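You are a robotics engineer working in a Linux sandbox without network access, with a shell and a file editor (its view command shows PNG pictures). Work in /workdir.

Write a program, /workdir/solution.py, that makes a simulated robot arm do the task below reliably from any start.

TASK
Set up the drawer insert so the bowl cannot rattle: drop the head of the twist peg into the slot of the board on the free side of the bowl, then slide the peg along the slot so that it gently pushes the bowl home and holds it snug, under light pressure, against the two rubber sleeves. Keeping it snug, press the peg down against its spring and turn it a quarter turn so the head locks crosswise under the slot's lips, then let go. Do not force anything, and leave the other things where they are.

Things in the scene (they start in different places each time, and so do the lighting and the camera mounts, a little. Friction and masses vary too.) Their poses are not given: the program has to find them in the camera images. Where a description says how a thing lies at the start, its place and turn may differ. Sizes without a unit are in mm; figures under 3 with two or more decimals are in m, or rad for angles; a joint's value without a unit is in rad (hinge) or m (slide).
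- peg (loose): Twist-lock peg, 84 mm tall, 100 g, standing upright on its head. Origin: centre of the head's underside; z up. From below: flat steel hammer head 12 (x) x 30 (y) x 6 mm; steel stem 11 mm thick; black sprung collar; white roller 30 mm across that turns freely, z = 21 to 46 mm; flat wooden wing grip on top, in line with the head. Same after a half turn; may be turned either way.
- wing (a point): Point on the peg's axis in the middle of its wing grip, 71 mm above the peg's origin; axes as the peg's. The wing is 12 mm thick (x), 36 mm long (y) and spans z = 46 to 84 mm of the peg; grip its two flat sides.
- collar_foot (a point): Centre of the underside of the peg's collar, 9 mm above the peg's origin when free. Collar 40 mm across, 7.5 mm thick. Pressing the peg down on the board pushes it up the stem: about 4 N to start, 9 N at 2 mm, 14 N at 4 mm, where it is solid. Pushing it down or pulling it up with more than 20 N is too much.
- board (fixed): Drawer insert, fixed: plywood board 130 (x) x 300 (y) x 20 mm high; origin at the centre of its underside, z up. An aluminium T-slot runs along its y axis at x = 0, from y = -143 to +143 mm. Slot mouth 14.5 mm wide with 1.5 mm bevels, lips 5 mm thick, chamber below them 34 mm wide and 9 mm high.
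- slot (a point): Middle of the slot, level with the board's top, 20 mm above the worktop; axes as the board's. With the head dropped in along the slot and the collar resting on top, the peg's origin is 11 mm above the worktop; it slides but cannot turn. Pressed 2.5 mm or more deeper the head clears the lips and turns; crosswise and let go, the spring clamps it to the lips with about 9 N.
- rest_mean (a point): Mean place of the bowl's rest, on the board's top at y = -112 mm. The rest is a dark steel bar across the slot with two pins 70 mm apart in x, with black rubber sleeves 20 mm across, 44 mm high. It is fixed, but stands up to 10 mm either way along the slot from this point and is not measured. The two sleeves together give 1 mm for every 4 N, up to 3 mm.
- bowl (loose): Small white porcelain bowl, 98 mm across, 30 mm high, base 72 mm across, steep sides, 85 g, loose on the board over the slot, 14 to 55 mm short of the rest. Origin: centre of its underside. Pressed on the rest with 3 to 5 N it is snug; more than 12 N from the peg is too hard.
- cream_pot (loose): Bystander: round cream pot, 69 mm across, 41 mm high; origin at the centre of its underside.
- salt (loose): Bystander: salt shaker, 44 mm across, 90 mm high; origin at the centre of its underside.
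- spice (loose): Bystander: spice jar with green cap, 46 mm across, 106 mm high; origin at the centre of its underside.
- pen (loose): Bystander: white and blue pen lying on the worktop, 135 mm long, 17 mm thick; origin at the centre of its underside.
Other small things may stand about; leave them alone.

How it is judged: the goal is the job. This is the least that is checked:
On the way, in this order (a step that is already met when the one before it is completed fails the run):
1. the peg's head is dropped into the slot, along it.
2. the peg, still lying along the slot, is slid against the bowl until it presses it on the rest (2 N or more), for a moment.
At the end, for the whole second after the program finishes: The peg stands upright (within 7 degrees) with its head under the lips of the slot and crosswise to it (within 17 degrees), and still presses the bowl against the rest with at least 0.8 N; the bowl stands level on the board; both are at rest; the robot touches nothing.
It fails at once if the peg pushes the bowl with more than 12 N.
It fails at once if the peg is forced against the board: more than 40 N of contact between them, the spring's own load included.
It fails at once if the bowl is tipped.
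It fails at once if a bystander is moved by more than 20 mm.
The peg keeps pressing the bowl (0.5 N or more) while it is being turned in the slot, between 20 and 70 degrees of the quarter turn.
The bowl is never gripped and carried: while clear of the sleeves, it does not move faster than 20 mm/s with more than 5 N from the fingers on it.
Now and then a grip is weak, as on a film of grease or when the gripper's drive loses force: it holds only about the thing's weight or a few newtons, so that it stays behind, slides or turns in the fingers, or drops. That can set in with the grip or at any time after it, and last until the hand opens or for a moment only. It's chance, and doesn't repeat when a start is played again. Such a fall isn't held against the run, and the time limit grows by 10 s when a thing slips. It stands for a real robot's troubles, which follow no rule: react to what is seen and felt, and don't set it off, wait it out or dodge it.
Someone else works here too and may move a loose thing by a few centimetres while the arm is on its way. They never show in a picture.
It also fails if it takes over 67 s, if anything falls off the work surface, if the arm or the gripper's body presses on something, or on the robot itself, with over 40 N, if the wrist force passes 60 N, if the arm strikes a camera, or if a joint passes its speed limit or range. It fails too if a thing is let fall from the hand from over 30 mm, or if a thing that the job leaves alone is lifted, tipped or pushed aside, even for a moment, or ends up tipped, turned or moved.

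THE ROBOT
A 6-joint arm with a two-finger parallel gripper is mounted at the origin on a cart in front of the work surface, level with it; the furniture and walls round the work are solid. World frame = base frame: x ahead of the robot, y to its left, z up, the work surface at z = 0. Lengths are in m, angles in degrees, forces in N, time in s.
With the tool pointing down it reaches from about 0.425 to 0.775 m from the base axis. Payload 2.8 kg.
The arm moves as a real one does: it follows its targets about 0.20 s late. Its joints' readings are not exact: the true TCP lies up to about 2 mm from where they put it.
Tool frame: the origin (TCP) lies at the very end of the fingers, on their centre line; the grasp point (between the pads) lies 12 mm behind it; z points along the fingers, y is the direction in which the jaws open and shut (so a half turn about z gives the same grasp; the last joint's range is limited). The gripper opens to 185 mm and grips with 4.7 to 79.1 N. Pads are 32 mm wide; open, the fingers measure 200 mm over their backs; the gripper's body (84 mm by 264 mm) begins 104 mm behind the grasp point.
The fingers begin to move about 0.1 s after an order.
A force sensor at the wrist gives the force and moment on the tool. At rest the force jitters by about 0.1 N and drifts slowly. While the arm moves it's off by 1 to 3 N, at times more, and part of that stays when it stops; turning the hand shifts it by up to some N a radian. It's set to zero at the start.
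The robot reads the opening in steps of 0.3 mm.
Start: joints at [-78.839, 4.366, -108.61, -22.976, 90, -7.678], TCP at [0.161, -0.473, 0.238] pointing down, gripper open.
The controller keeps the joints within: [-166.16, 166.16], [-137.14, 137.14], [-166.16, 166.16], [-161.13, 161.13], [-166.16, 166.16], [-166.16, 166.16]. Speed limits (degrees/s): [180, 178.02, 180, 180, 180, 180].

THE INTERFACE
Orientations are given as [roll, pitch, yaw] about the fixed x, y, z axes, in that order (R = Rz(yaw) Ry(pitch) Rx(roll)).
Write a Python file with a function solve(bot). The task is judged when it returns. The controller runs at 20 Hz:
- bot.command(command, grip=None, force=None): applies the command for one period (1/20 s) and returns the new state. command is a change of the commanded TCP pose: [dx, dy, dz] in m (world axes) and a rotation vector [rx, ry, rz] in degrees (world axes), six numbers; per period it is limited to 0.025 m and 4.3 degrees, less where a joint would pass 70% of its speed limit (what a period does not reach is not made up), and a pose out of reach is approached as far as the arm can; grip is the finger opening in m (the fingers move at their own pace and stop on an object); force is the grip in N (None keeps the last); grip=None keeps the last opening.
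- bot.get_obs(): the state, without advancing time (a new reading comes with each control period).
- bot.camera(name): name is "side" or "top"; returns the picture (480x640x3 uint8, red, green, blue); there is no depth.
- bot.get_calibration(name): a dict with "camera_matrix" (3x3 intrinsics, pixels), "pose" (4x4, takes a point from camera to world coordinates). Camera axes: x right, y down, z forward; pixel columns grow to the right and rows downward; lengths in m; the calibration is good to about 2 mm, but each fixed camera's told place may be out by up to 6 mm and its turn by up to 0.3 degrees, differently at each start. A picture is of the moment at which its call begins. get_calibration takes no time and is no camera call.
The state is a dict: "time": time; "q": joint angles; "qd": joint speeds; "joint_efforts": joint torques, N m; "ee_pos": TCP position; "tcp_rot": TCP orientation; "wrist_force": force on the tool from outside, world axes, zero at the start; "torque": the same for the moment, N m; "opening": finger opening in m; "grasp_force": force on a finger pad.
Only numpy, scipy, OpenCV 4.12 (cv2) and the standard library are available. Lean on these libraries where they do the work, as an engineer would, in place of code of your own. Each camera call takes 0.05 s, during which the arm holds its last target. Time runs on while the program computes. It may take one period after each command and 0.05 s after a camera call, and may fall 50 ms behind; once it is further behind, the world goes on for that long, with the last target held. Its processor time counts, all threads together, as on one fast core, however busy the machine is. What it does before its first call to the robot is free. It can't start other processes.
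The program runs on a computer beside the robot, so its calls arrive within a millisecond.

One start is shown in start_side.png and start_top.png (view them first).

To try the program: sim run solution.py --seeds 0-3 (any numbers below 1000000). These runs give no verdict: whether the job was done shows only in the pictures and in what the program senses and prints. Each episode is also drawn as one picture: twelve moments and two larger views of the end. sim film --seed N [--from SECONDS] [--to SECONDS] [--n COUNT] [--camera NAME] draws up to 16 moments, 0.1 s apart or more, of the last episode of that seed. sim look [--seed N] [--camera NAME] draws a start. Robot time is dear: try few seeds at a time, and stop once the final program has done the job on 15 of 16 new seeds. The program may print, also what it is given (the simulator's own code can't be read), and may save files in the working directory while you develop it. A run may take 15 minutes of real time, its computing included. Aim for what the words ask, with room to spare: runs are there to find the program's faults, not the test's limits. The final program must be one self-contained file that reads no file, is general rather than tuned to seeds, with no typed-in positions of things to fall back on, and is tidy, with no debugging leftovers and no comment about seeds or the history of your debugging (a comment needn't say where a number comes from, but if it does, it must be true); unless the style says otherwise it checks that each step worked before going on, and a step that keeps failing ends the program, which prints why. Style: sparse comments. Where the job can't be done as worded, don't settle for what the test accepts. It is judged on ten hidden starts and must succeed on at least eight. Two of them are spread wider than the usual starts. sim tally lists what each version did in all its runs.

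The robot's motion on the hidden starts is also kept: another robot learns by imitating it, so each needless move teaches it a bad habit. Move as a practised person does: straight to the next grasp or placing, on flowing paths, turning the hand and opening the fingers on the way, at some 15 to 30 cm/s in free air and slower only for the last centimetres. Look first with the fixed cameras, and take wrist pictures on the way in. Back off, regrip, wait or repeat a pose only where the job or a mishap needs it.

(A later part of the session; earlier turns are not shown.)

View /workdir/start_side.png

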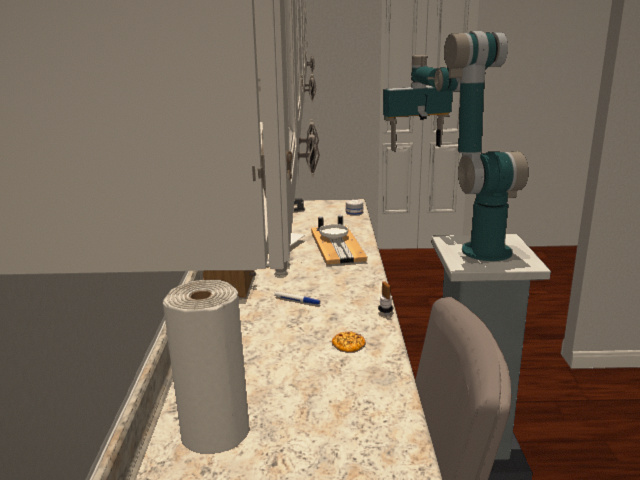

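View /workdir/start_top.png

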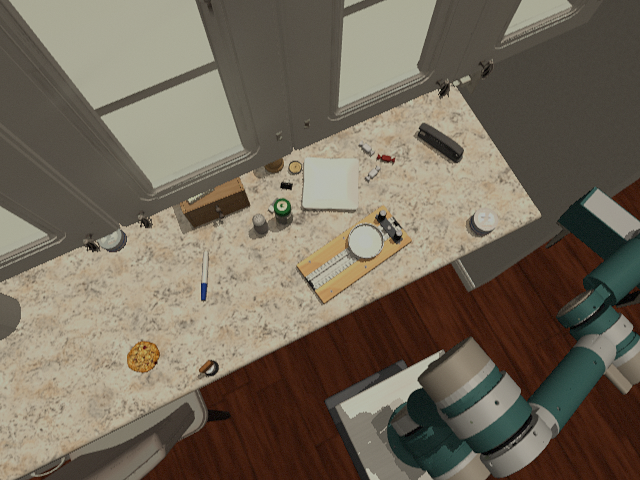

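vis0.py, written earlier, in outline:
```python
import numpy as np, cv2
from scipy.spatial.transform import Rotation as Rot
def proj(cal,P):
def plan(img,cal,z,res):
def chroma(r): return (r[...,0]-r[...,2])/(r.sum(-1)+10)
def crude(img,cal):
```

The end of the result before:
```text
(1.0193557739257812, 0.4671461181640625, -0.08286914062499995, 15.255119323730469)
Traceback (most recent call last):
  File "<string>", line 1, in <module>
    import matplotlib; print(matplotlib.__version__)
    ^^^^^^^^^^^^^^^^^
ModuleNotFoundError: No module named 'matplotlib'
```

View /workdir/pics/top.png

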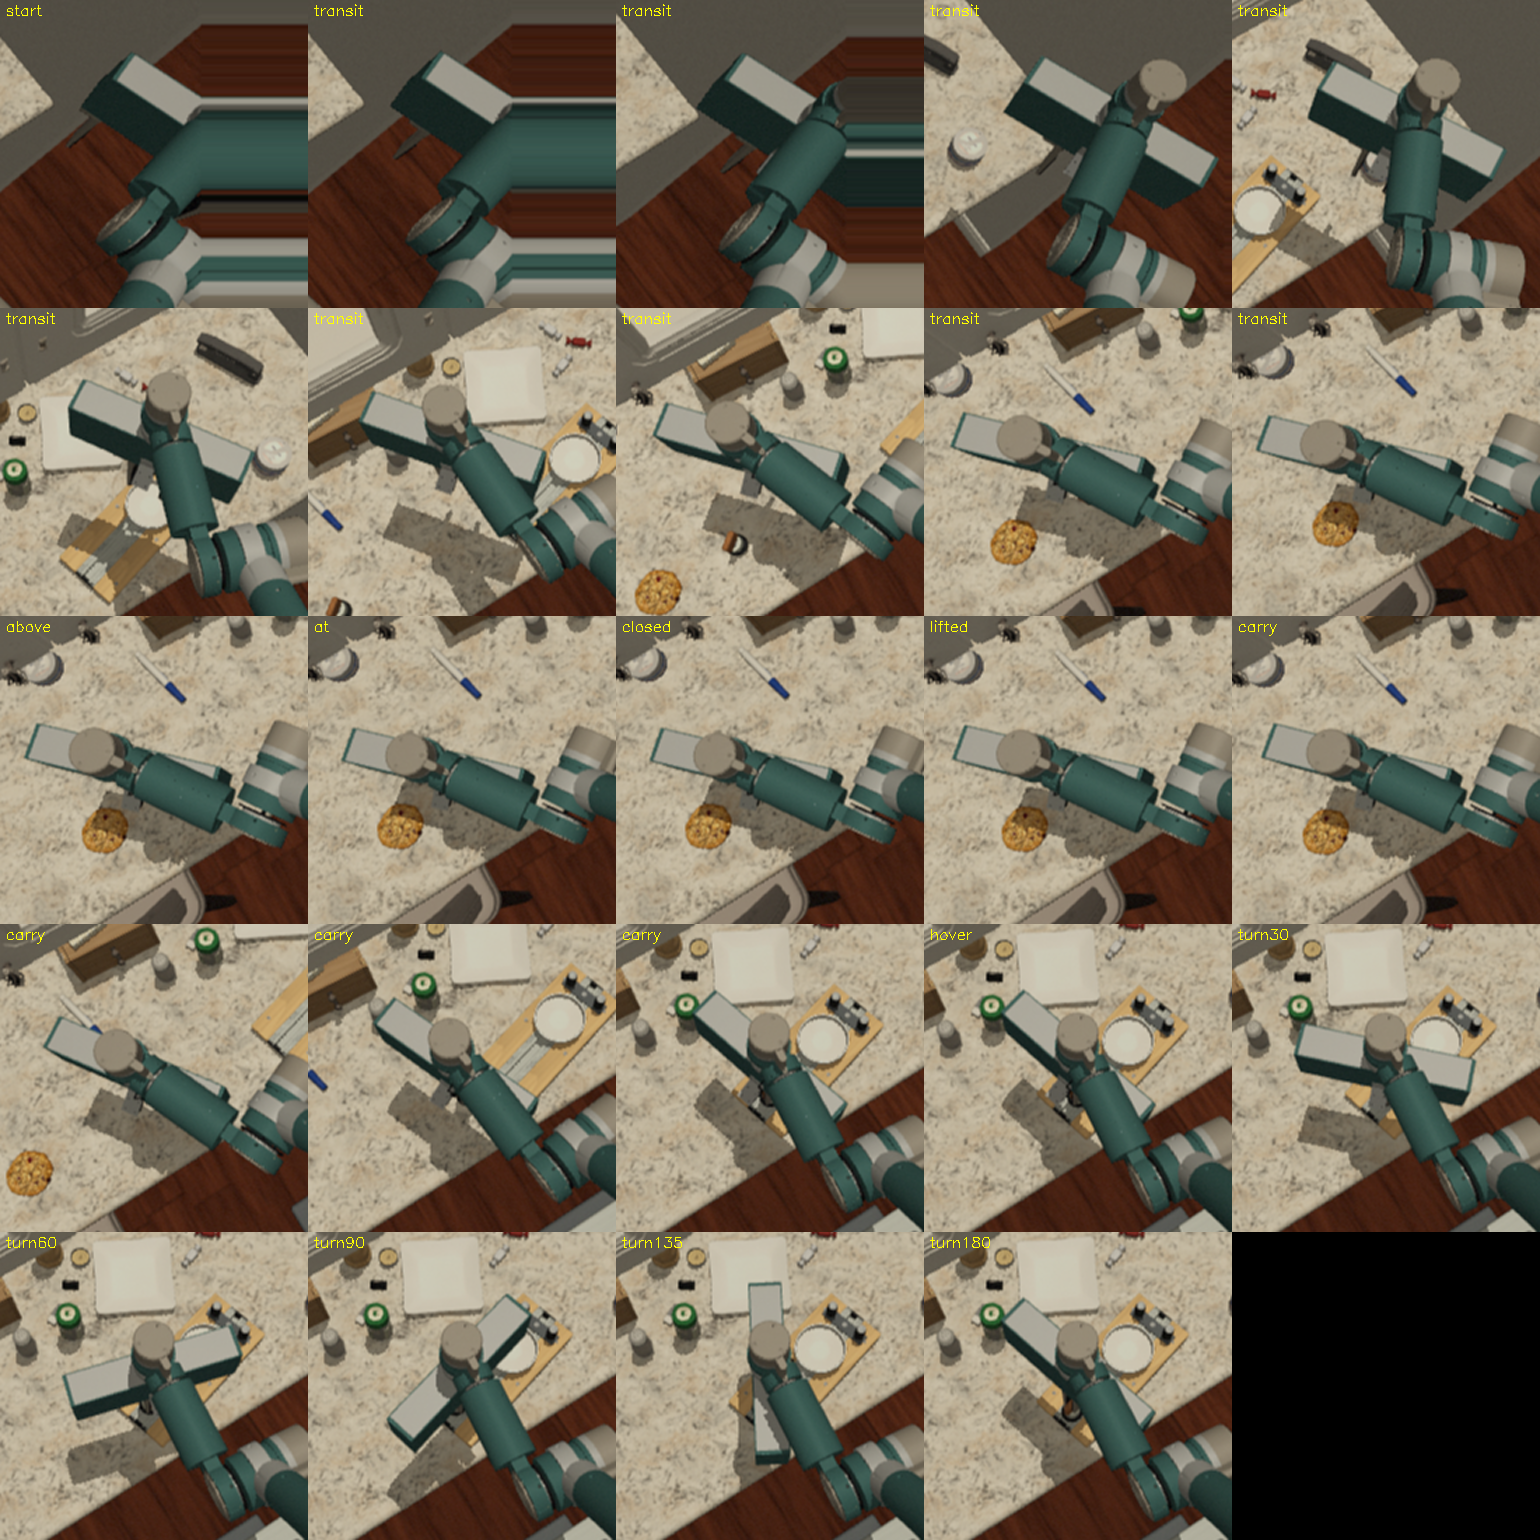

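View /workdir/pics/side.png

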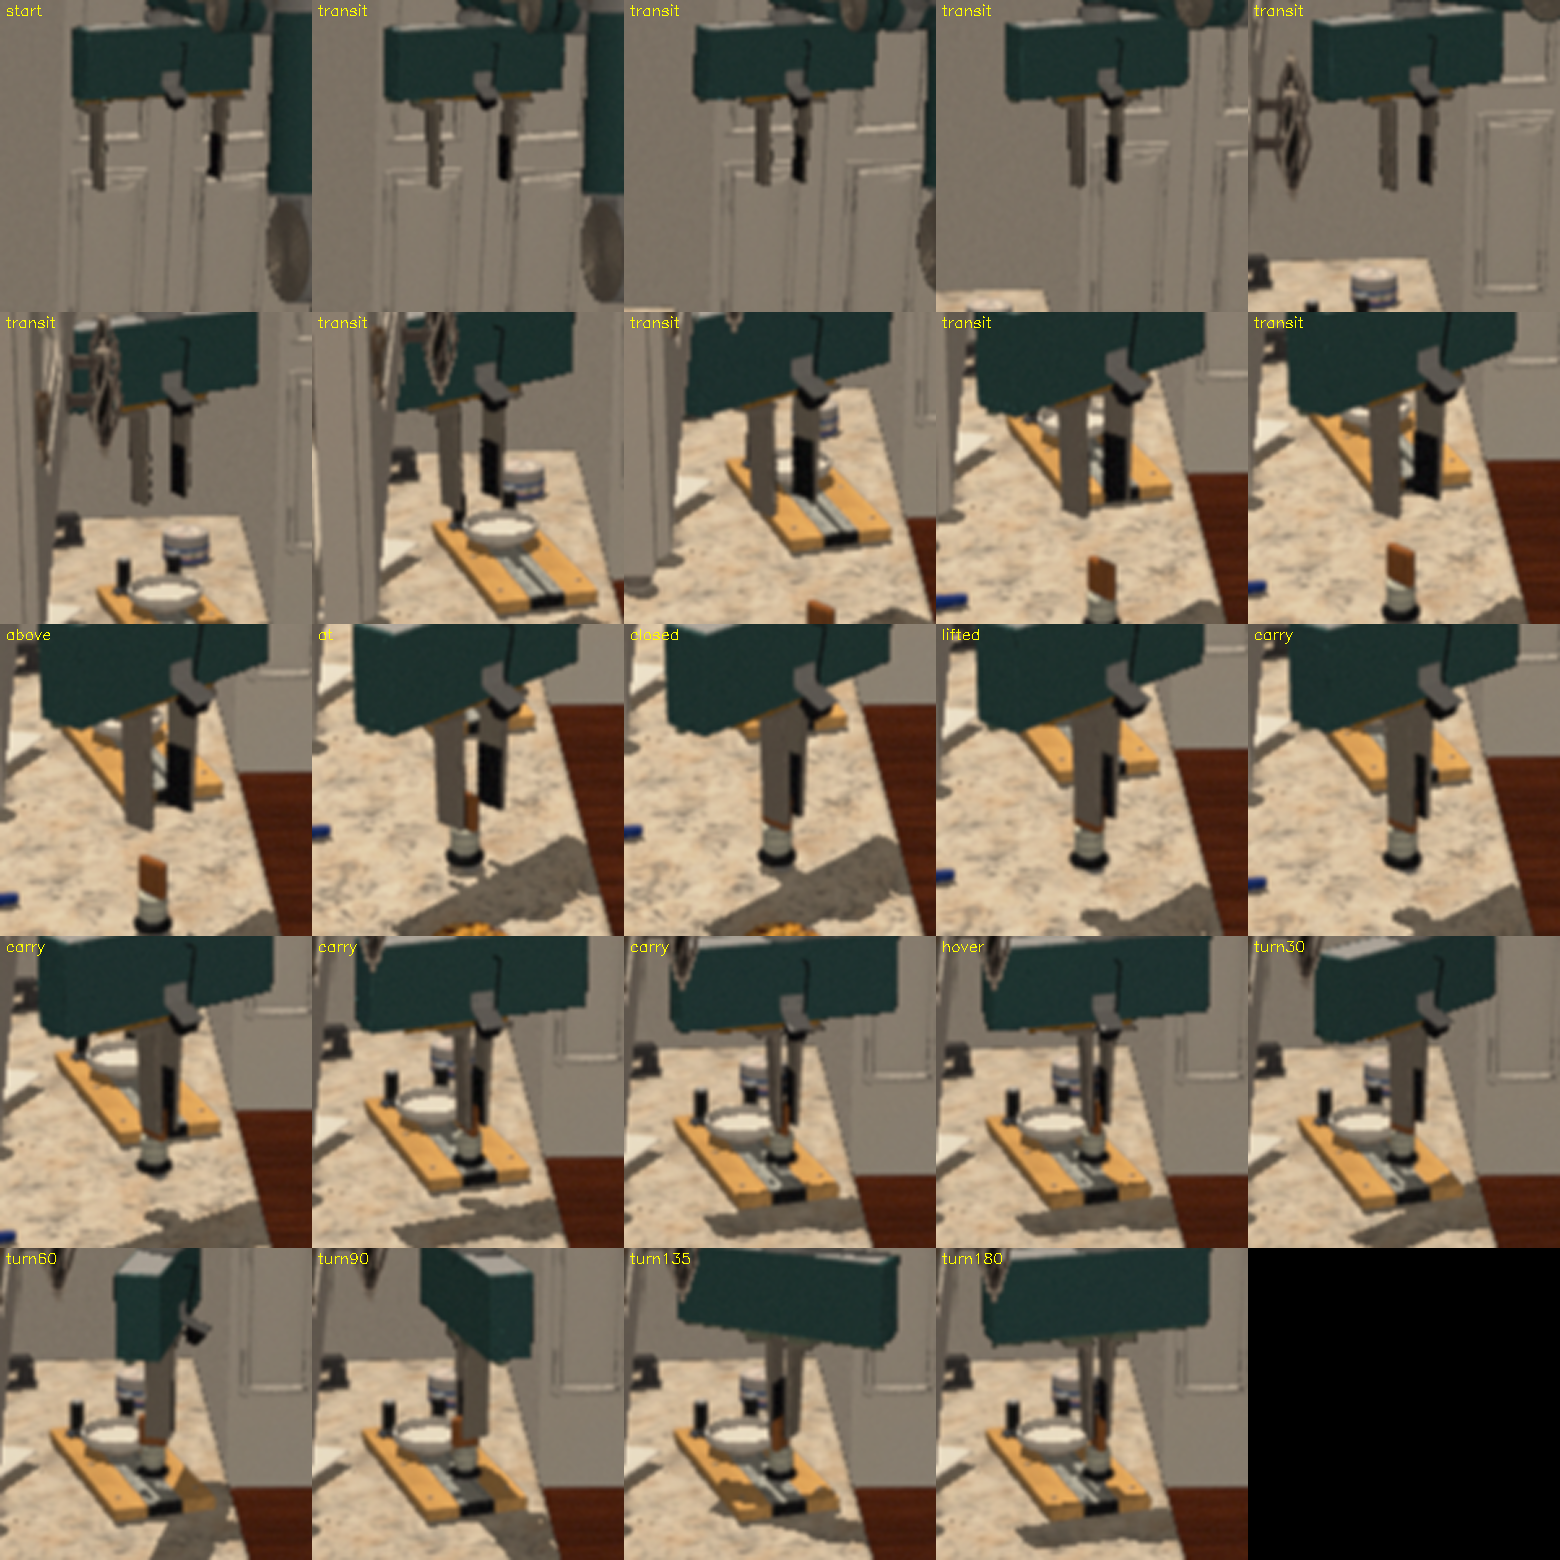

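```bash
cd /workdir; cat > plot.py <<'E'
import numpy as np,cv2
COL=[(0,0,220),(0,160,0),(220,0,0),(0,140,200),(160,0,160)]
def plot(fn,t,panels,tags=None,W=1600,H=210):
    out=[];t=np.array(t);X=((t-t[0])/(t[-1]-t[0])*(W-70)+60)
    for name,Y in panels:
        Y=np.array(Y,float).reshape(len(t),-1);im=np.full((H,W,3),255,np.uint8)
        lo,hi=np.nanmin(Y),np.nanmax(Y);hi+=1e-9
        st=10**np.floor(np.log10((hi-lo)/3));st*=1 if (hi-lo)/st<8 else 2 if (hi-lo)/st<16 else 5
        f=lambda y:H-12-(y-lo)/(hi-lo)*(H-24)
        for g in np.arange(np.ceil(lo/st)*st,hi,st):
            cv2.line(im,(60,int(f(g))),(W,int(f(g))),(220,220,220));cv2.putText(im,'%.4g'%round(g,6),(0,int(f(g))+4),0,.4,(0,0,0))
        for s in range(int(t[0])+1,int(t[-1])+1):
            x=int(np.interp(s,t,X));cv2.line(im,(x,H-12),(x,H),(0,0,0));cv2.putText(im,str(s),(x+2,H-2),0,.35,(0,0,0))
        if tags:
            for i in range(1,len(t)):
                if tags[i]!=tags[i-1]:
                    cv2.line(im,(int(X[i]),0),(int(X[i]),H),(200,200,200))
                    if not out: cv2.putText(im,str(tags[i])[:9],(int(X[i]),25+12*(i%4)),0,.4,(0,0,0))
        for k in range(Y.shape[1]): cv2.polylines(im,[(np.c_[X,f(np.nan_to_num(Y[:,k]))]*16).astype(np.int32)],False,COL[k%5],1,cv2.LINE_AA,4)
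        cv2.putText(im,name,(65,12),0,.5,(0,0,0));out.append(im)
    cv2.imwrite(fn,np.vstack(out))
E
cat > t3.py <<'E'
import pickle,numpy as np
from plot import plot
for k in (0,1):
    cal,L,P,b,p=pickle.load(open(f'data/e{k}.pkl','rb'))
    g=lambda n:np.array([l[2][n] for l in L]);C=np.array([l[1] for l in L])
    plot(f'pics/p{k}.png',g('time'),[('F',g('wrist_force')),('T',g('torque')),('err mm',np.clip((g('ee_pos')-C[:,:3])*1e3,-3,3)),('yaw',np.c_[g('tcp_rot')[:,2],C[:,3]]),('tilt',np.c_[g('tcp_rot')[:,0]%360-180,g('tcp_rot')[:,1]]),('grip',np.c_[np.minimum(g('opening')*1e3,60),g('grasp_force')])],[l[0] for l in L])
    print(g('opening')[-1],g('grasp_force')[-5:], g('opening')[:30])
E
python3 t3.py
```

View /workdir/pics/p0.png

View /workdir/pics/p1.png

```text
0.011856 [49.99915659 49.99887764 49.99901175 49.99909401 49.99919236] [0.184704 0.184704 0.180648 0.172848 0.164112 0.155064 0.145704 0.136344
 0.126984 0.117624 0.089232 0.079872 0.070512 0.061152 0.053976 0.05148
 0.050544 0.050232 0.04992  0.04992  0.04992  0.04992  0.04992  0.04992
 0.04992  0.04992  0.04992  0.04992  0.04992  0.04992 ]
0.011856 [49.98328328 49.98304904 49.9831295  49.98336017 49.98307943] [0.184704 0.184704 0.180648 0.172848 0.164112 0.155064 0.145704 0.136344
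 0.126984 0.117624 0.089232 0.079872 0.070512 0.061152 0.053976 0.05148
 0.050544 0.050232 0.04992  0.04992  0.04992  0.04992  0.04992  0.04992
 0.04992  0.04992  0.04992  0.04992  0.04992  0.04992 ]
```

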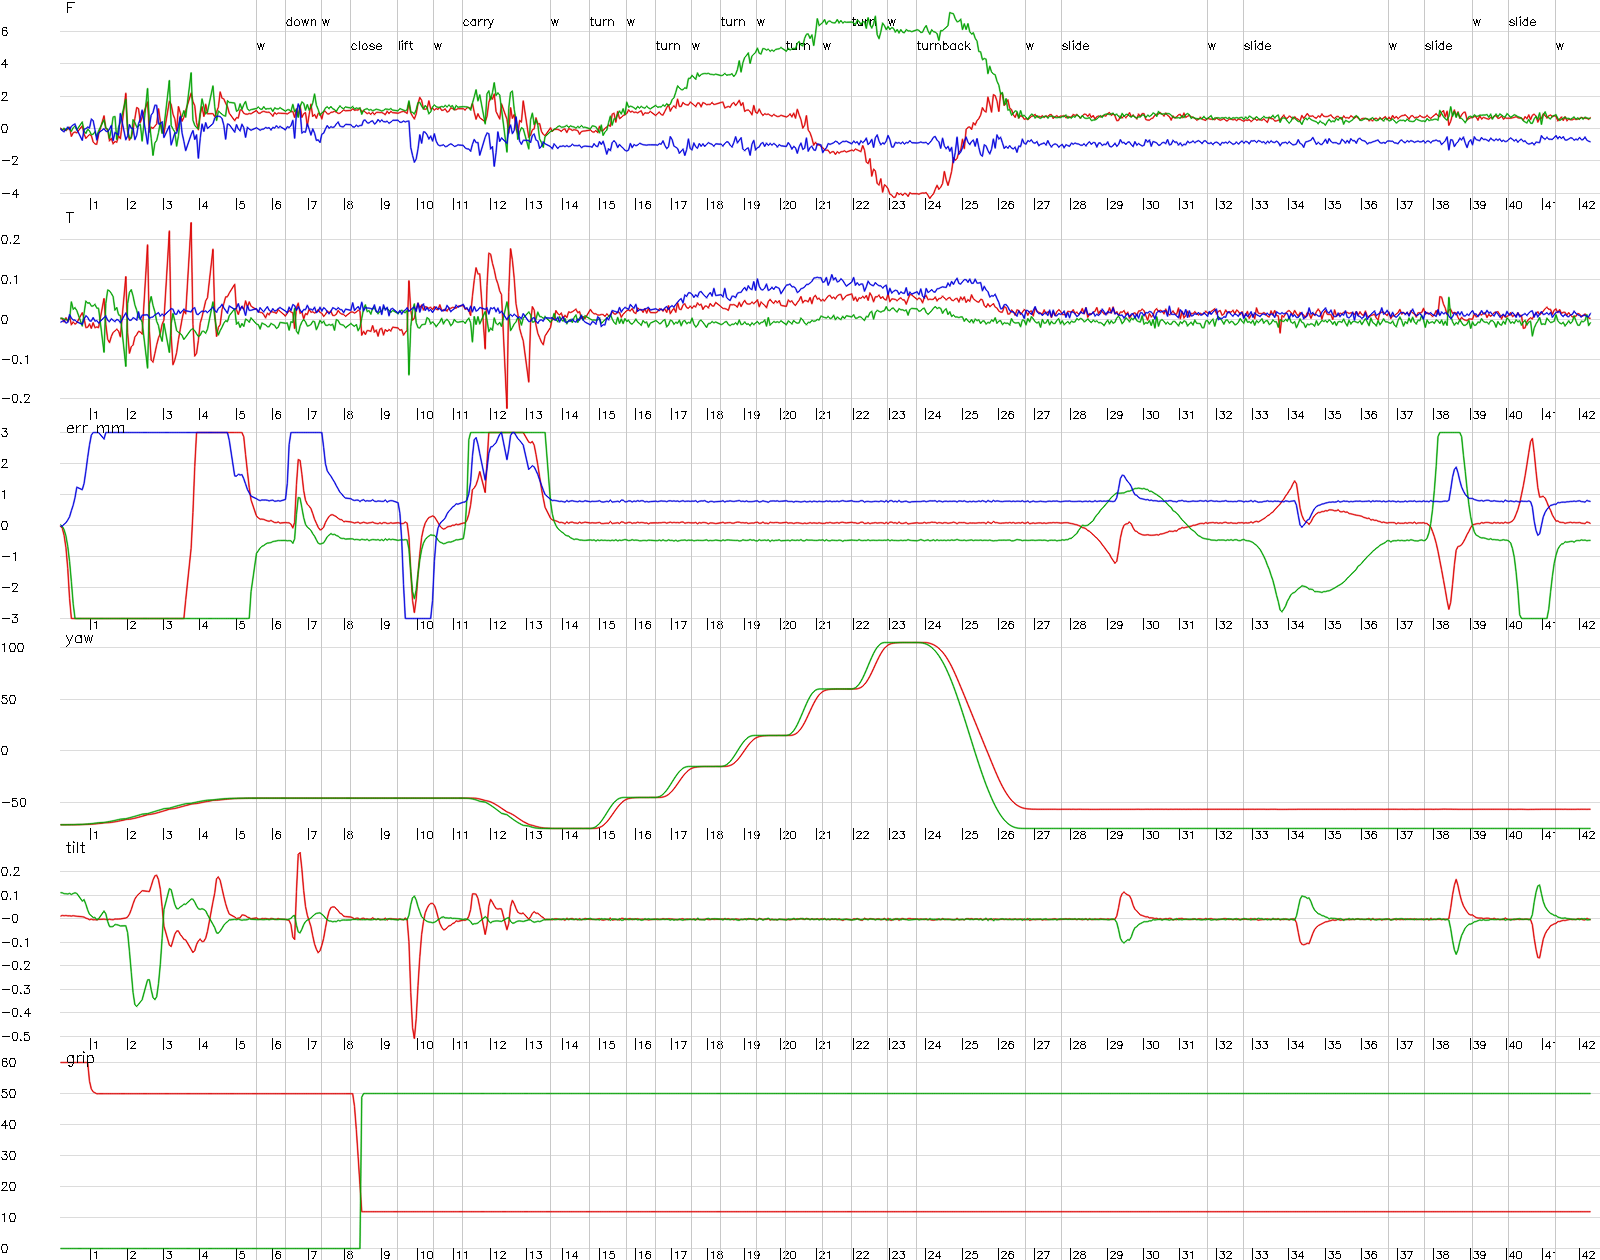

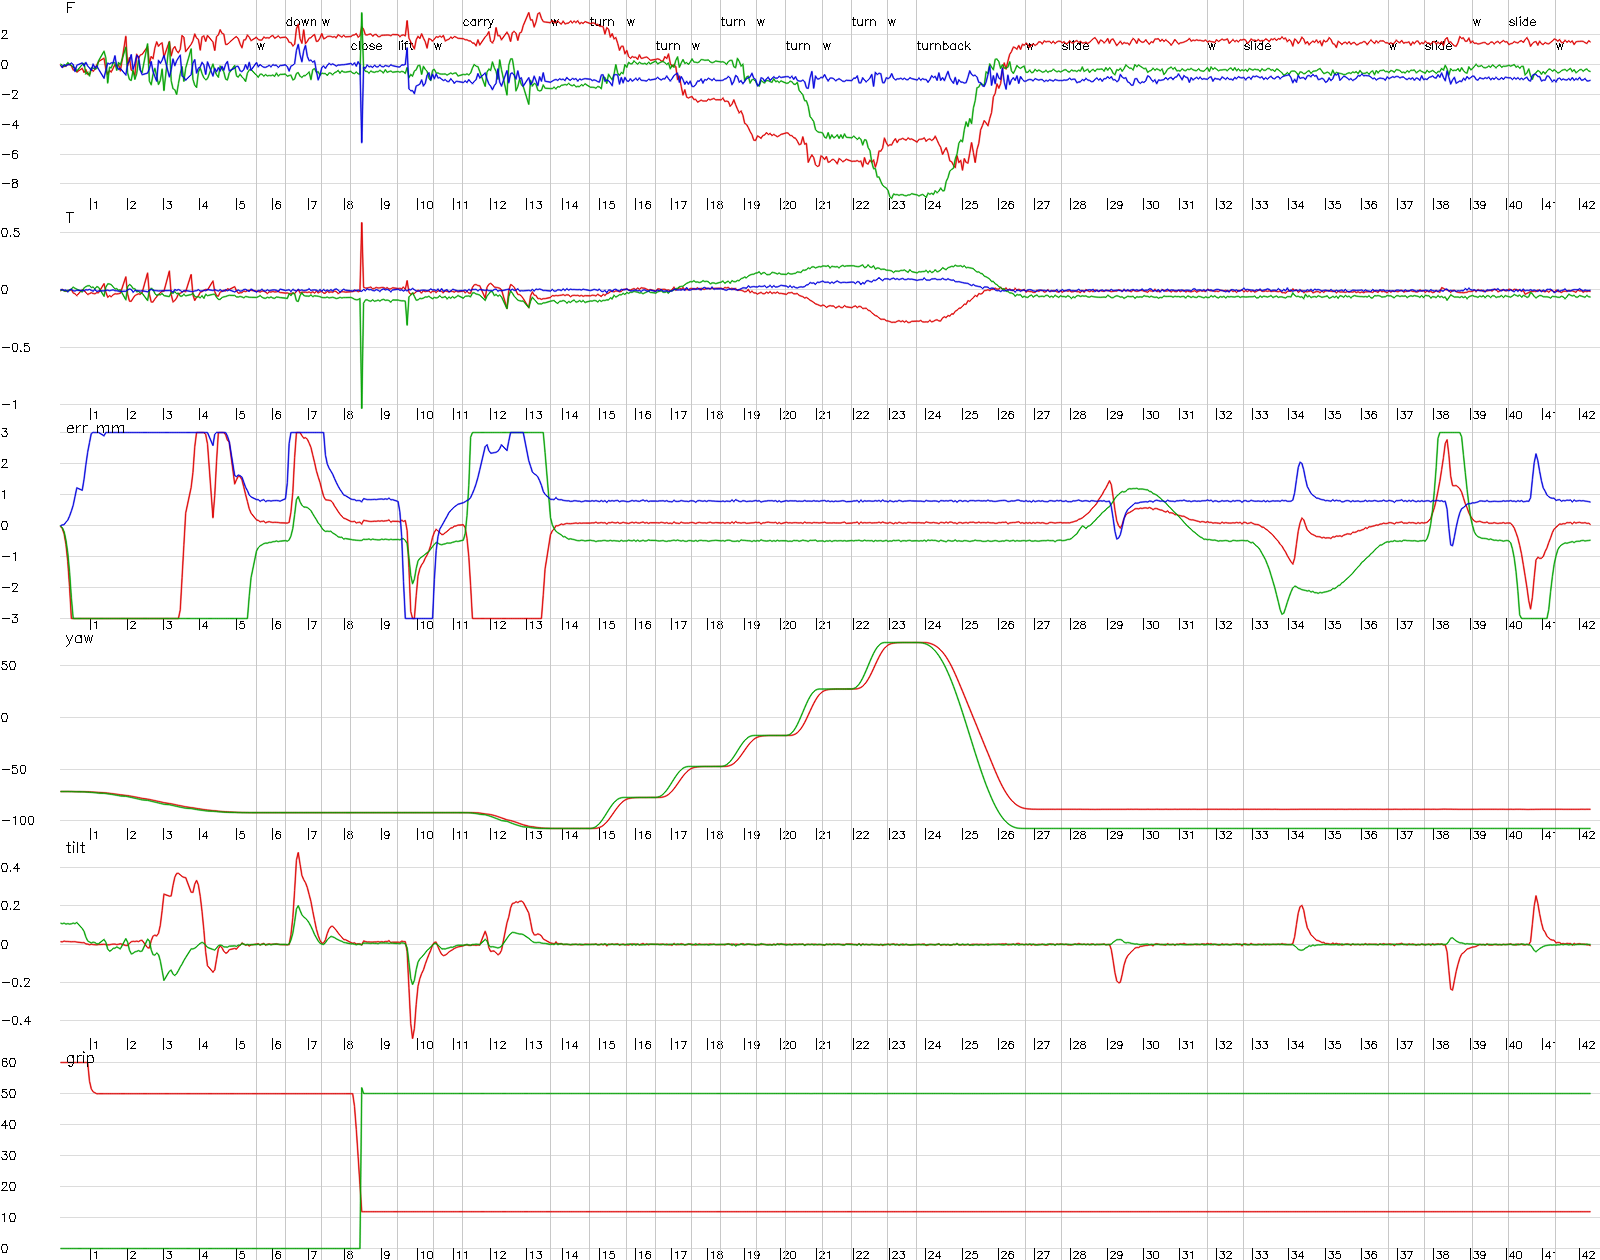

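```bash
cd /workdir; cat > t4.py <<'E'
import pickle,cv2,numpy as np,itertools
from vis0 import proj,Rot
cal,L,P,b,p=pickle.load(open('data/e1.pkl','rb'))
ims=[]
for c,tags in (('top',[6,7,10]),('top',[18,20,22]),('side',[7,10,18]),('side',[19,21,22])):
    Q=[q for q in P if q[1]==c];row=[]
    for i in tags:
        tag,cc,o,im=Q[i];R=Rot.from_euler('xyz',o['tcp_rot'],degrees=True).as_matrix()
        V=np.array(list(itertools.product((-.042,.042),(-.132,.132),(-.116,-.206))))@R.T+o['ee_pos']
        uv=proj(cal[c],V);m=uv.mean(0).astype(int)-[75,55];z=4
        a=cv2.resize(im[m[1]:m[1]+110,m[0]:m[0]+150],None,fx=z,fy=z,interpolation=0)
        a=np.clip(a*1.4,0,255).astype(np.uint8)
        for q in (uv-m+.5)*z: cv2.circle(a,tuple(q.astype(int)),2,(255,0,0),-1)
        row.append(a)
    ims.append(np.hstack(row))
cv2.imwrite('pics/a.png',np.vstack(ims)[...,::-1])
E
python3 t4.py
```

View /workdir/pics/a.png

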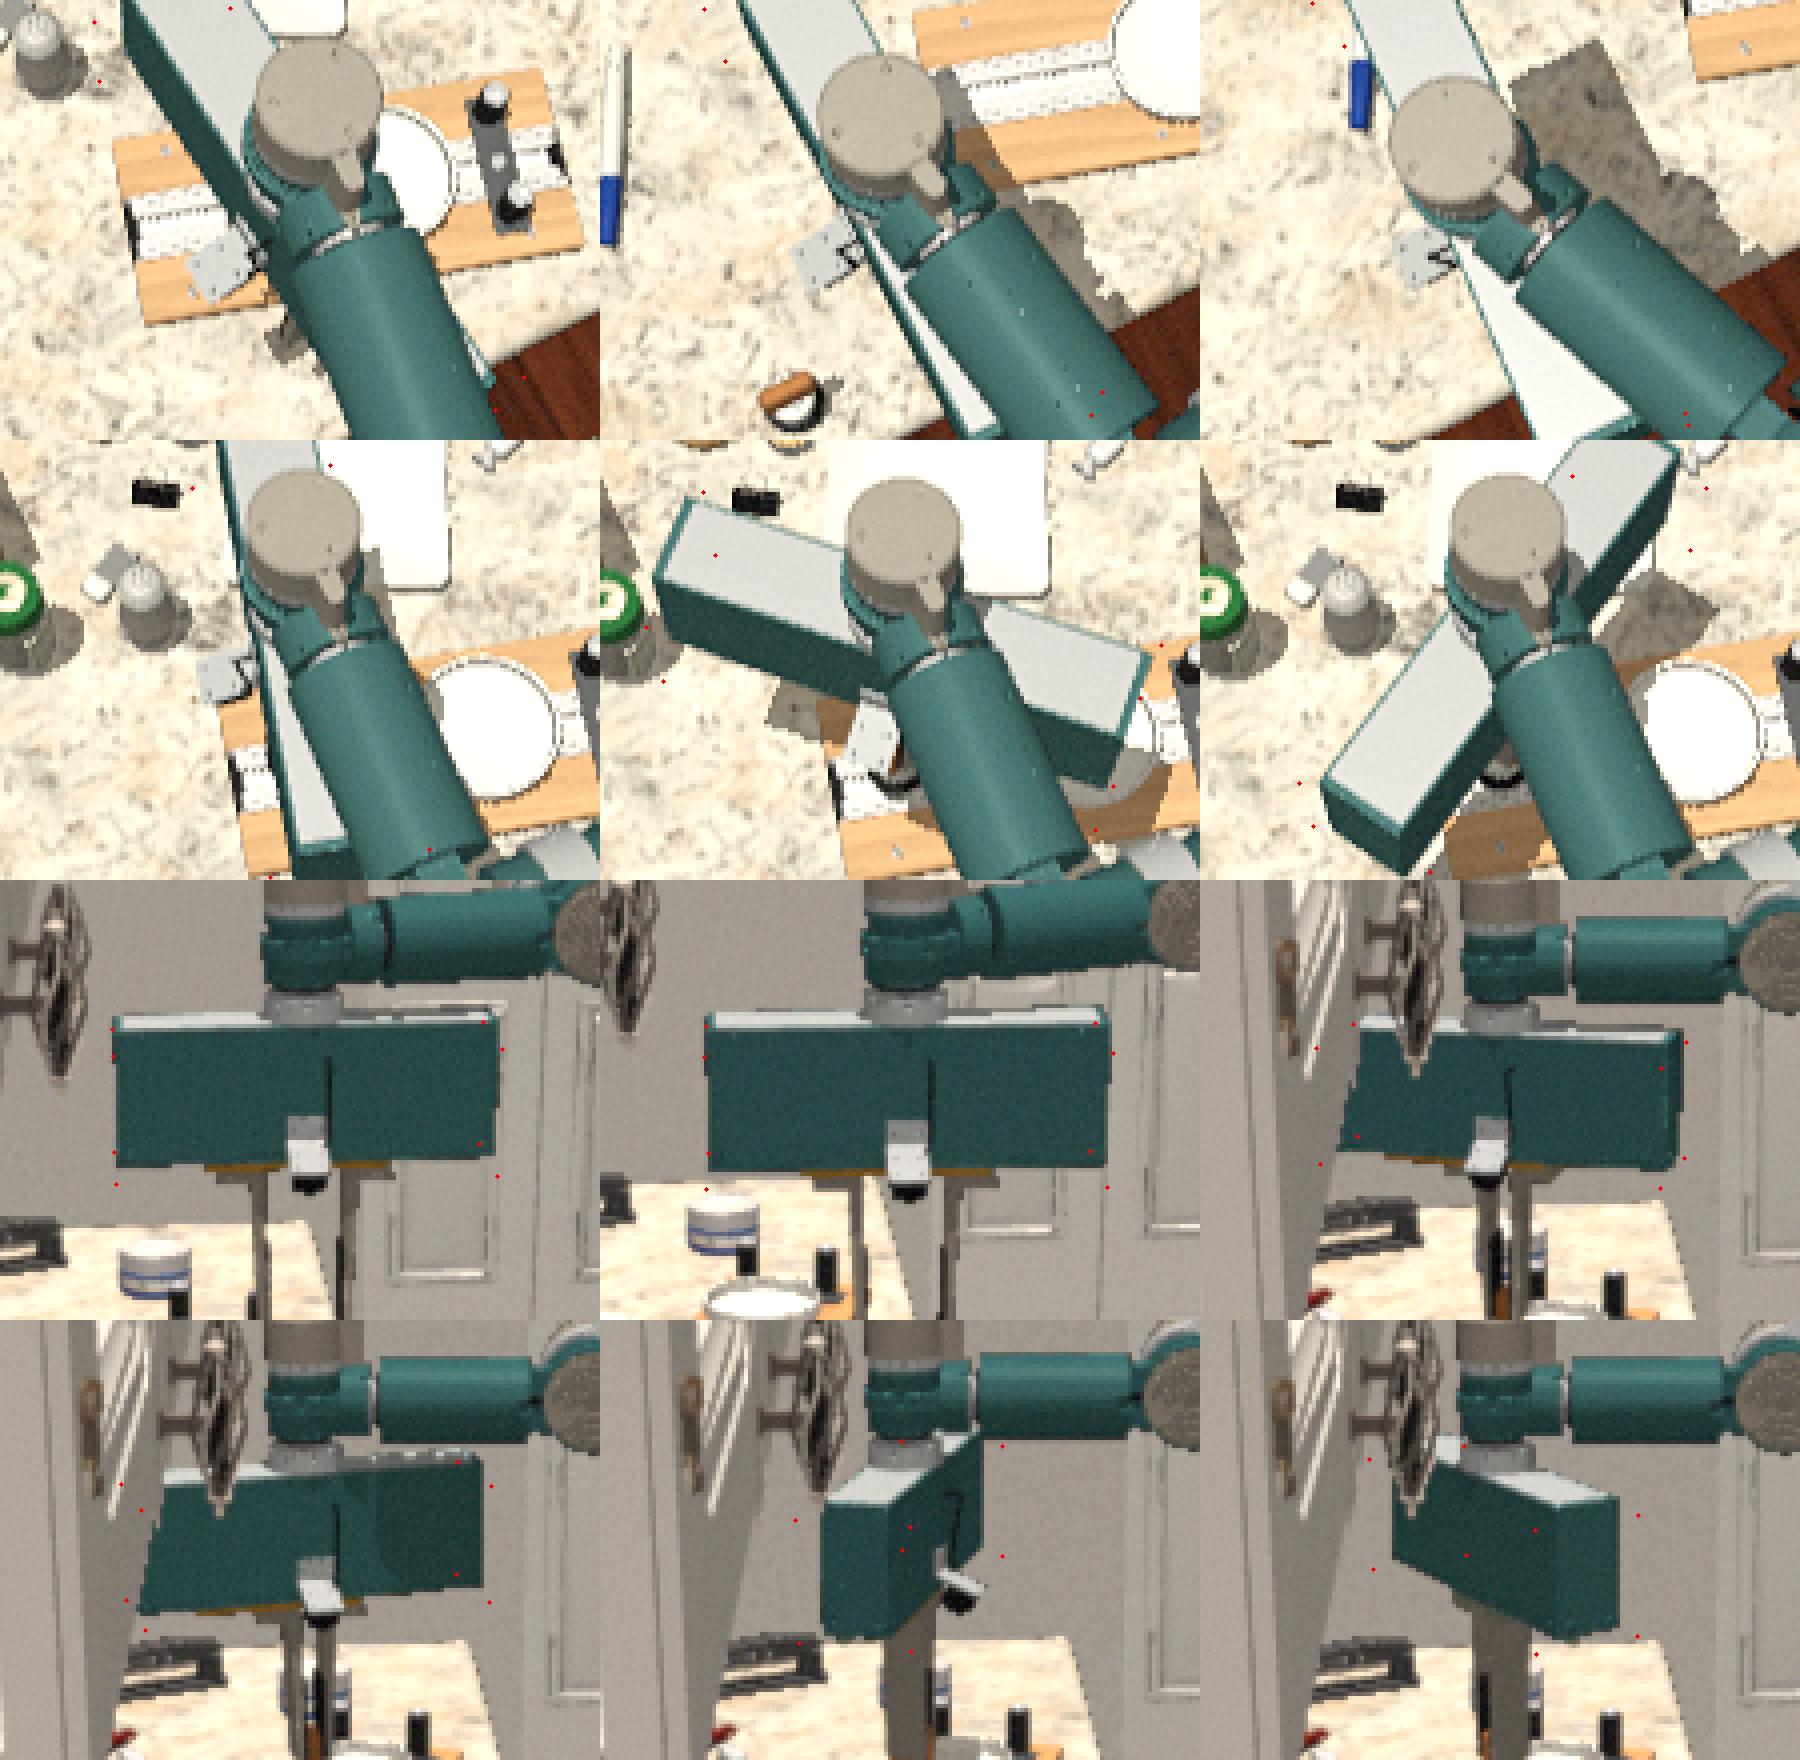

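```bash
cd /workdir; cat > t5.py <<'E'
import pickle,cv2,numpy as np,itertools
from scipy.optimize import least_squares
from scipy.spatial.transform import Rotation as Rot
def sample(f,uv):
    uv=uv.astype(np.float32);return cv2.remap(f,uv.reshape(-1,uv.shape[-2],2),None,cv2.INTER_LINEAR,borderMode=cv2.BORDER_REPLICATE).reshape(uv.shape[:-1])
def proj(cal,e,P):
    T=cal['pose'];R=Rot.from_rotvec(e[3:]).as_matrix()@T[:3,:3];c=(P-T[:3,3]-e[:3])@R;u=c@cal['camera_matrix'].T;return u[...,:2]/u[...,2:]
U=np.array(list(itertools.product((-1,1),(-1,1),(0,1))),float)
def body(d,u): return np.c_[u[:,0]*d[0],u[:,1]*d[1],-d[2]-u[:,2]*(d[3]-d[2])]
def outline(uv,V):
    i=cv2.convexHull(uv.astype(np.float32),returnPoints=False)[:,0];i=np.r_[i,i[0]]
    seg=np.diff(uv[i],axis=0);l=np.hypot(*seg.T);c=np.r_[0,np.cumsum(l)];s=np.arange(.5,c[-1],1.5);k=np.searchsorted(c,s)-1;f=((s-c[k])/l[k])[:,None]
    return V[i[k]]*(1-f)+V[i[k+1]]*f,np.c_[seg[k,1],-seg[k,0]]/l[k,None]
E_=[pickle.load(open(f'data/e{k}.pkl','rb')) for k in (0,1)]
x=np.r_[.029,.131,.124,.218,0,np.zeros(24)]
for it in range(4):
    M=[]
    for k,(cal,L,P,b,p) in enumerate(E_):
        for tag,c,o,im in P:
            ci=5+12*k+6*(c=='side');f=im.astype(np.float32)@np.float32([-1,.5,.5])
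            R=Rot.from_euler('xyz',o['tcp_rot'],degrees=True).as_matrix()
            pr=lambda u:proj(cal[c],x[ci:ci+6],body(x,u)@R.T+o['ee_pos'])
            u,n=outline(pr(U),U);uv=pr(u)
            S=np.array(list(itertools.product(np.arange(-7,7.1,1),repeat=2)))
            sc=np.clip(sample(f,uv+S[:,None]-n),0,20).sum(1)-np.clip(sample(f,uv+S[:,None]+n*1.),0,20).sum(1)
            uv=uv+S[sc.argmax()]
            t=np.arange(-2,2.01,.25);q=uv[:,None]+t[:,None]*n[:,None]
            g=sample(f,q-.75*n[:,None])-sample(f,q+.75*n[:,None]);j=g.argmax(1)
            w=np.maximum(g-.6*g.max(1,keepdims=True),0);d=(w*t).sum(1)/(w.sum(1)+1e-9)
            e=uv+d[:,None]*n
            ok=(g.max(1)>12)&(j>0)&(j<len(t)-1)&(sample(f,e-n)>8)&(sample(f,e+2*n)<5)&(e[:,0]<636)
            if ok.sum()>10: M.append((k,tag,c,ci,R,o,u[ok],n[ok],e[ok]))
    def res1(x,m):
        k,tag,c,ci,R,o,u,n,e=m
        return ((e-proj(E_[k][0][c],x[ci:ci+6],body(x,u)@R.T+o['ee_pos']))*n).sum(1)
    still=[m for m in M if m[1] not in('transit','carry')]
    r=least_squares(lambda x:np.concatenate([res1(x,m) for m in still]+[x[4:5],x[5:]/np.tile([.003]*3+[.0026]*3,4)*1]),x,loss='soft_l1',f_scale=.4,x_scale=.001);x=r.x
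    print(np.round(x*1e3,1))
for m in M:
    r=res1(x,m);n=m[7];s=least_squares(lambda s:r-n@s,[0,0],loss='cauchy',f_scale=.4).x
    print(m[0],m[1],m[2],len(r),np.round(s,2),np.round(np.median(abs(r-n@s)),2),np.round(np.linalg.eigvalsh(n.T@n)),round(m[5]['qd'][0]))
E
python3 t5.py
```

```text
[ 25.9 131.3 131.1 225.9  -0.    1.9  -0.5  -0.8  -5.3  -0.7  -0.3  -4.3
   4.    0.7   1.5  -4.2   2.6  -3.4  -2.3  -4.2   1.3   0.8   3.6   2.9
  -1.6   3.3  -1.8  -4.3  -2.8]
[ 25.2 131.5 129.3 224.9  -0.    6.2  -4.   -1.4  -2.4   2.5  -1.2  -1.7
   7.5   1.3   2.1  -4.3   1.5  -3.8  -4.1  -6.2   2.5  -0.    3.8   2.1
   1.6   3.4  -1.4  -4.3  -2. ]
[ 2.520e+01  1.315e+02  1.292e+02  2.249e+02 -0.000e+00  6.100e+00
 -4.600e+00 -1.300e+00 -2.000e+00  2.400e+00 -1.100e+00 -1.800e+00
  7.500e+00  1.200e+00  2.000e+00 -4.500e+00  1.500e+00 -3.800e+00
 -4.000e+00 -6.300e+00  2.300e+00 -1.000e-01  3.900e+00  2.000e+00
  1.700e+00  3.600e+00 -1.300e+00 -4.400e+00 -2.000e+00]
[ 2.520e+01  1.315e+02  1.293e+02  2.250e+02 -0.000e+00  6.000e+00
 -4.500e+00 -1.200e+00 -2.000e+00  2.300e+00 -1.000e+00 -1.800e+00
  7.400e+00  1.200e+00  2.000e+00 -4.400e+00  1.500e+00 -3.800e+00
 -4.000e+00 -6.200e+00  2.400e+00 -1.000e-01  3.900e+00  2.100e+00
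  1.800e+00  3.500e+00 -1.400e+00 -4.300e+00 -2.100e+00]
0 start top 84 [-0.24 -0.05] 0.17 [33. 51.] 0
0 start side 72 [ 0.22 -0.16] 0.18 [29. 43.] 0
0 transit top 84 [-0.26 -0.02] 0.15 [33. 51.] 4
0 transit side 82 [ 0.28 -0.06] 0.23 [31. 51.] 5
0 transit top 90 [-0.22  0.06] 0.12 [33. 57.] 16
0 transit side 75 [ 0.16 -0.13] 0.15 [32. 43.] 17
0 transit top 137 [-0.13  0.03] 0.16 [57. 80.] 31
0 transit side 80 [ 0.33 -0.23] 0.17 [33. 47.] 32
0 transit top 131 [-0.09 -0.09] 0.16 [58. 73.] 42
0 transit side 83 [ 0.12 -0.29] 0.1 [36. 47.] 43
0 transit top 104 [ 0.05 -0.04] 0.11 [49. 55.] 46
0 transit side 54 [-0.05  3.15] 0.12 [17. 37.] 46
0 transit top 96 [ 0.08 -0.15] 0.14 [39. 57.] 41
0 transit side 61 [-0.23 -0.27] 0.14 [18. 43.] 40
0 transit top 94 [ 0.23 -0.28] 0.17 [33. 61.] 28
0 transit side 70 [-0.03 -0.17] 0.18 [21. 49.] 27
0 transit top 97 [ 0.18 -0.29] 0.23 [25. 72.] 13
0 transit side 106 [ 0.01 -0.14] 0.1 [41. 65.] 11
0 transit top 87 [-0.01 -0.02] 0.27 [23. 64.] 1
0 transit side 104 [ 0.03 -0.1 ] 0.14 [40. 64.] 1
0 above top 86 [-0.01 -0.03] 0.28 [23. 63.] 0
0 above side 106 [ 0.05 -0.12] 0.12 [41. 65.] 0
0 at top 80 [-0.01  0.16] 0.3 [22. 58.] 0
0 at side 105 [-0.02 -0.  ] 0.13 [39. 66.] 0
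0 closed top 77 [-0.    0.12] 0.27 [21. 56.] 0
0 closed side 103 [-0.01  0.02] 0.14 [38. 65.] 0
0 lifted top 82 [0.05 0.02] 0.27 [22. 60.] 0
0 lifted side 103 [ 0.03 -0.08] 0.1 [40. 63.] 0
0 carry top 85 [0.01 0.05] 0.28 [24. 61.] -9
0 carry side 105 [-0.03 -0.05] 0.12 [40. 65.] -10
0 carry top 101 [ 0.14 -0.21] 0.21 [22. 79.] -31
0 carry side 103 [-0.04 -0.06] 0.14 [43. 60.] -32
0 carry top 92 [ 0.12 -0.2 ] 0.14 [25. 67.] -35
0 carry side 97 [ 0.04 -0.09] 0.13 [43. 54.] -33
0 carry top 85 [ 0.2  -0.04] 0.19 [23. 62.] -6
0 carry side 83 [-0.06 -0.13] 0.1 [31. 52.] -4
0 hover top 84 [ 0.17 -0.03] 0.12 [24. 60.] 0
0 hover side 82 [-0.05 -0.11] 0.09 [31. 51.] 0
0 turn30 top 96 [ 0.06 -0.16] 0.12 [43. 53.] 0
0 turn30 side 82 [-0.07 -0.16] 0.11 [32. 50.] 0
0 turn60 top 107 [ 0.   -0.12] 0.13 [42. 65.] 0
0 turn60 side 66 [-0.05 -0.05] 0.22 [14. 52.] 0
0 turn90 top 108 [-0.01 -0.03] 0.1 [36. 72.] 0
0 turn90 side 75 [0.13 0.06] 0.29 [21. 54.] 0
0 turn135 top 97 [-0.09  0.26] 0.16 [31. 66.] 0
0 turn135 side 83 [-0.1   0.28] 0.18 [26. 57.] 0
0 turn180 top 86 [ 0.13 -0.07] 0.15 [23. 63.] 0
0 turn180 side 92 [-0.03  0.26] 0.13 [33. 59.] 0
1 start top 94 [-0.48 -0.09] 0.2 [33. 61.] 0
1 start side 88 [ 0.22 -0.09] 0.15 [32. 56.] 0
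1 transit top 94 [-0.43 -0.16] 0.15 [33. 61.] 3
1 transit side 86 [ 0.23 -0.02] 0.18 [33. 53.] 4
1 transit top 110 [-0.25 -0.16] 0.26 [34. 76.] 14
1 transit side 81 [ 0.41 -0.02] 0.19 [34. 47.] 15
1 transit top 168 [-0.24 -0.25] 0.21 [ 49. 119.] 27
1 transit side 86 [ 0.44 -0.05] 0.21 [34. 52.] 28
1 transit top 152 [ 0.   -0.16] 0.29 [60. 92.] 38
1 transit side 88 [ 0.26 -0.09] 0.14 [39. 49.] 38
1 transit top 142 [ 0.11 -0.15] 0.16 [45. 97.] 41
1 transit side 91 [ 0.18 -0.14] 0.16 [41. 50.] 41
1 transit top 127 [0.25 0.01] 0.15 [ 22. 105.] 37
1 transit side 99 [ 0.19 -0.1 ] 0.15 [45. 54.] 36
1 transit top 136 [ 0.42 -0.04] 0.16 [ 25. 111.] 26
1 transit side 105 [ 0.09 -0.06] 0.13 [48. 57.] 24
1 transit top 127 [0.19 0.22] 0.2 [33. 94.] 12
1 transit side 111 [ 0.12 -0.05] 0.1 [51. 60.] 10
1 transit top 130 [0.14 0.18] 0.17 [35. 95.] 1
1 transit side 113 [ 0.12 -0.08] 0.14 [52. 61.] 1
1 above top 129 [0.16 0.16] 0.15 [35. 94.] 0
1 above side 114 [ 0.12 -0.03] 0.1 [52. 62.] 0
1 at top 122 [0.05 0.22] 0.17 [33. 89.] 0
1 at side 111 [0.03 0.03] 0.11 [49. 62.] 0
1 closed top 123 [0.04 0.21] 0.18 [33. 90.] 0
1 closed side 110 [0.03 0.01] 0.14 [49. 61.] 0
1 lifted top 128 [0.1  0.18] 0.17 [34. 94.] 0
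1 lifted side 111 [ 0.12 -0.02] 0.09 [50. 61.] 0
1 carry top 128 [0.09 0.19] 0.18 [35. 93.] -9
1 carry side 112 [ 0.08 -0.03] 0.12 [51. 61.] -11
1 carry top 116 [0.   0.22] 0.18 [25. 91.] -24
1 carry side 107 [ 0.06 -0.  ] 0.14 [50. 57.] -25
1 carry top 125 [0.2  0.06] 0.12 [28. 97.] -18
1 carry side 99 [ 0.09 -0.11] 0.15 [43. 56.] -17
1 carry top 127 [0.12 0.14] 0.17 [ 27. 100.] -3
1 carry side 77 [-0.07 -0.09] 0.11 [24. 53.] -2
1 hover top 125 [0.12 0.11] 0.15 [26. 99.] 0
1 hover side 75 [-0.2  -0.11] 0.14 [23. 52.] 0
1 turn30 top 118 [0.11 0.03] 0.17 [26. 92.] 0
1 turn30 side 73 [-0.3  -0.06] 0.08 [22. 51.] 0
1 turn60 top 106 [ 0.06 -0.09] 0.14 [44. 62.] 0
1 turn60 side 80 [ 0.02 -0.16] 0.14 [33. 47.] 0
1 turn90 top 120 [-0.07 -0.17] 0.15 [45. 75.] 0
1 turn90 side 71 [-0.06 -0.08] 0.16 [20. 51.] 0
1 turn135 top 142 [-0.22 -0.07] 0.1 [ 36. 106.] 0
1 turn135 side 78 [-0.14 -0.1 ] 0.24 [27. 51.] 0
1 turn180 top 125 [0.08 0.1 ] 0.13 [26. 99.] 0
1 turn180 side 80 [-0.22  0.32] 0.17 [23. 57.] 0
```

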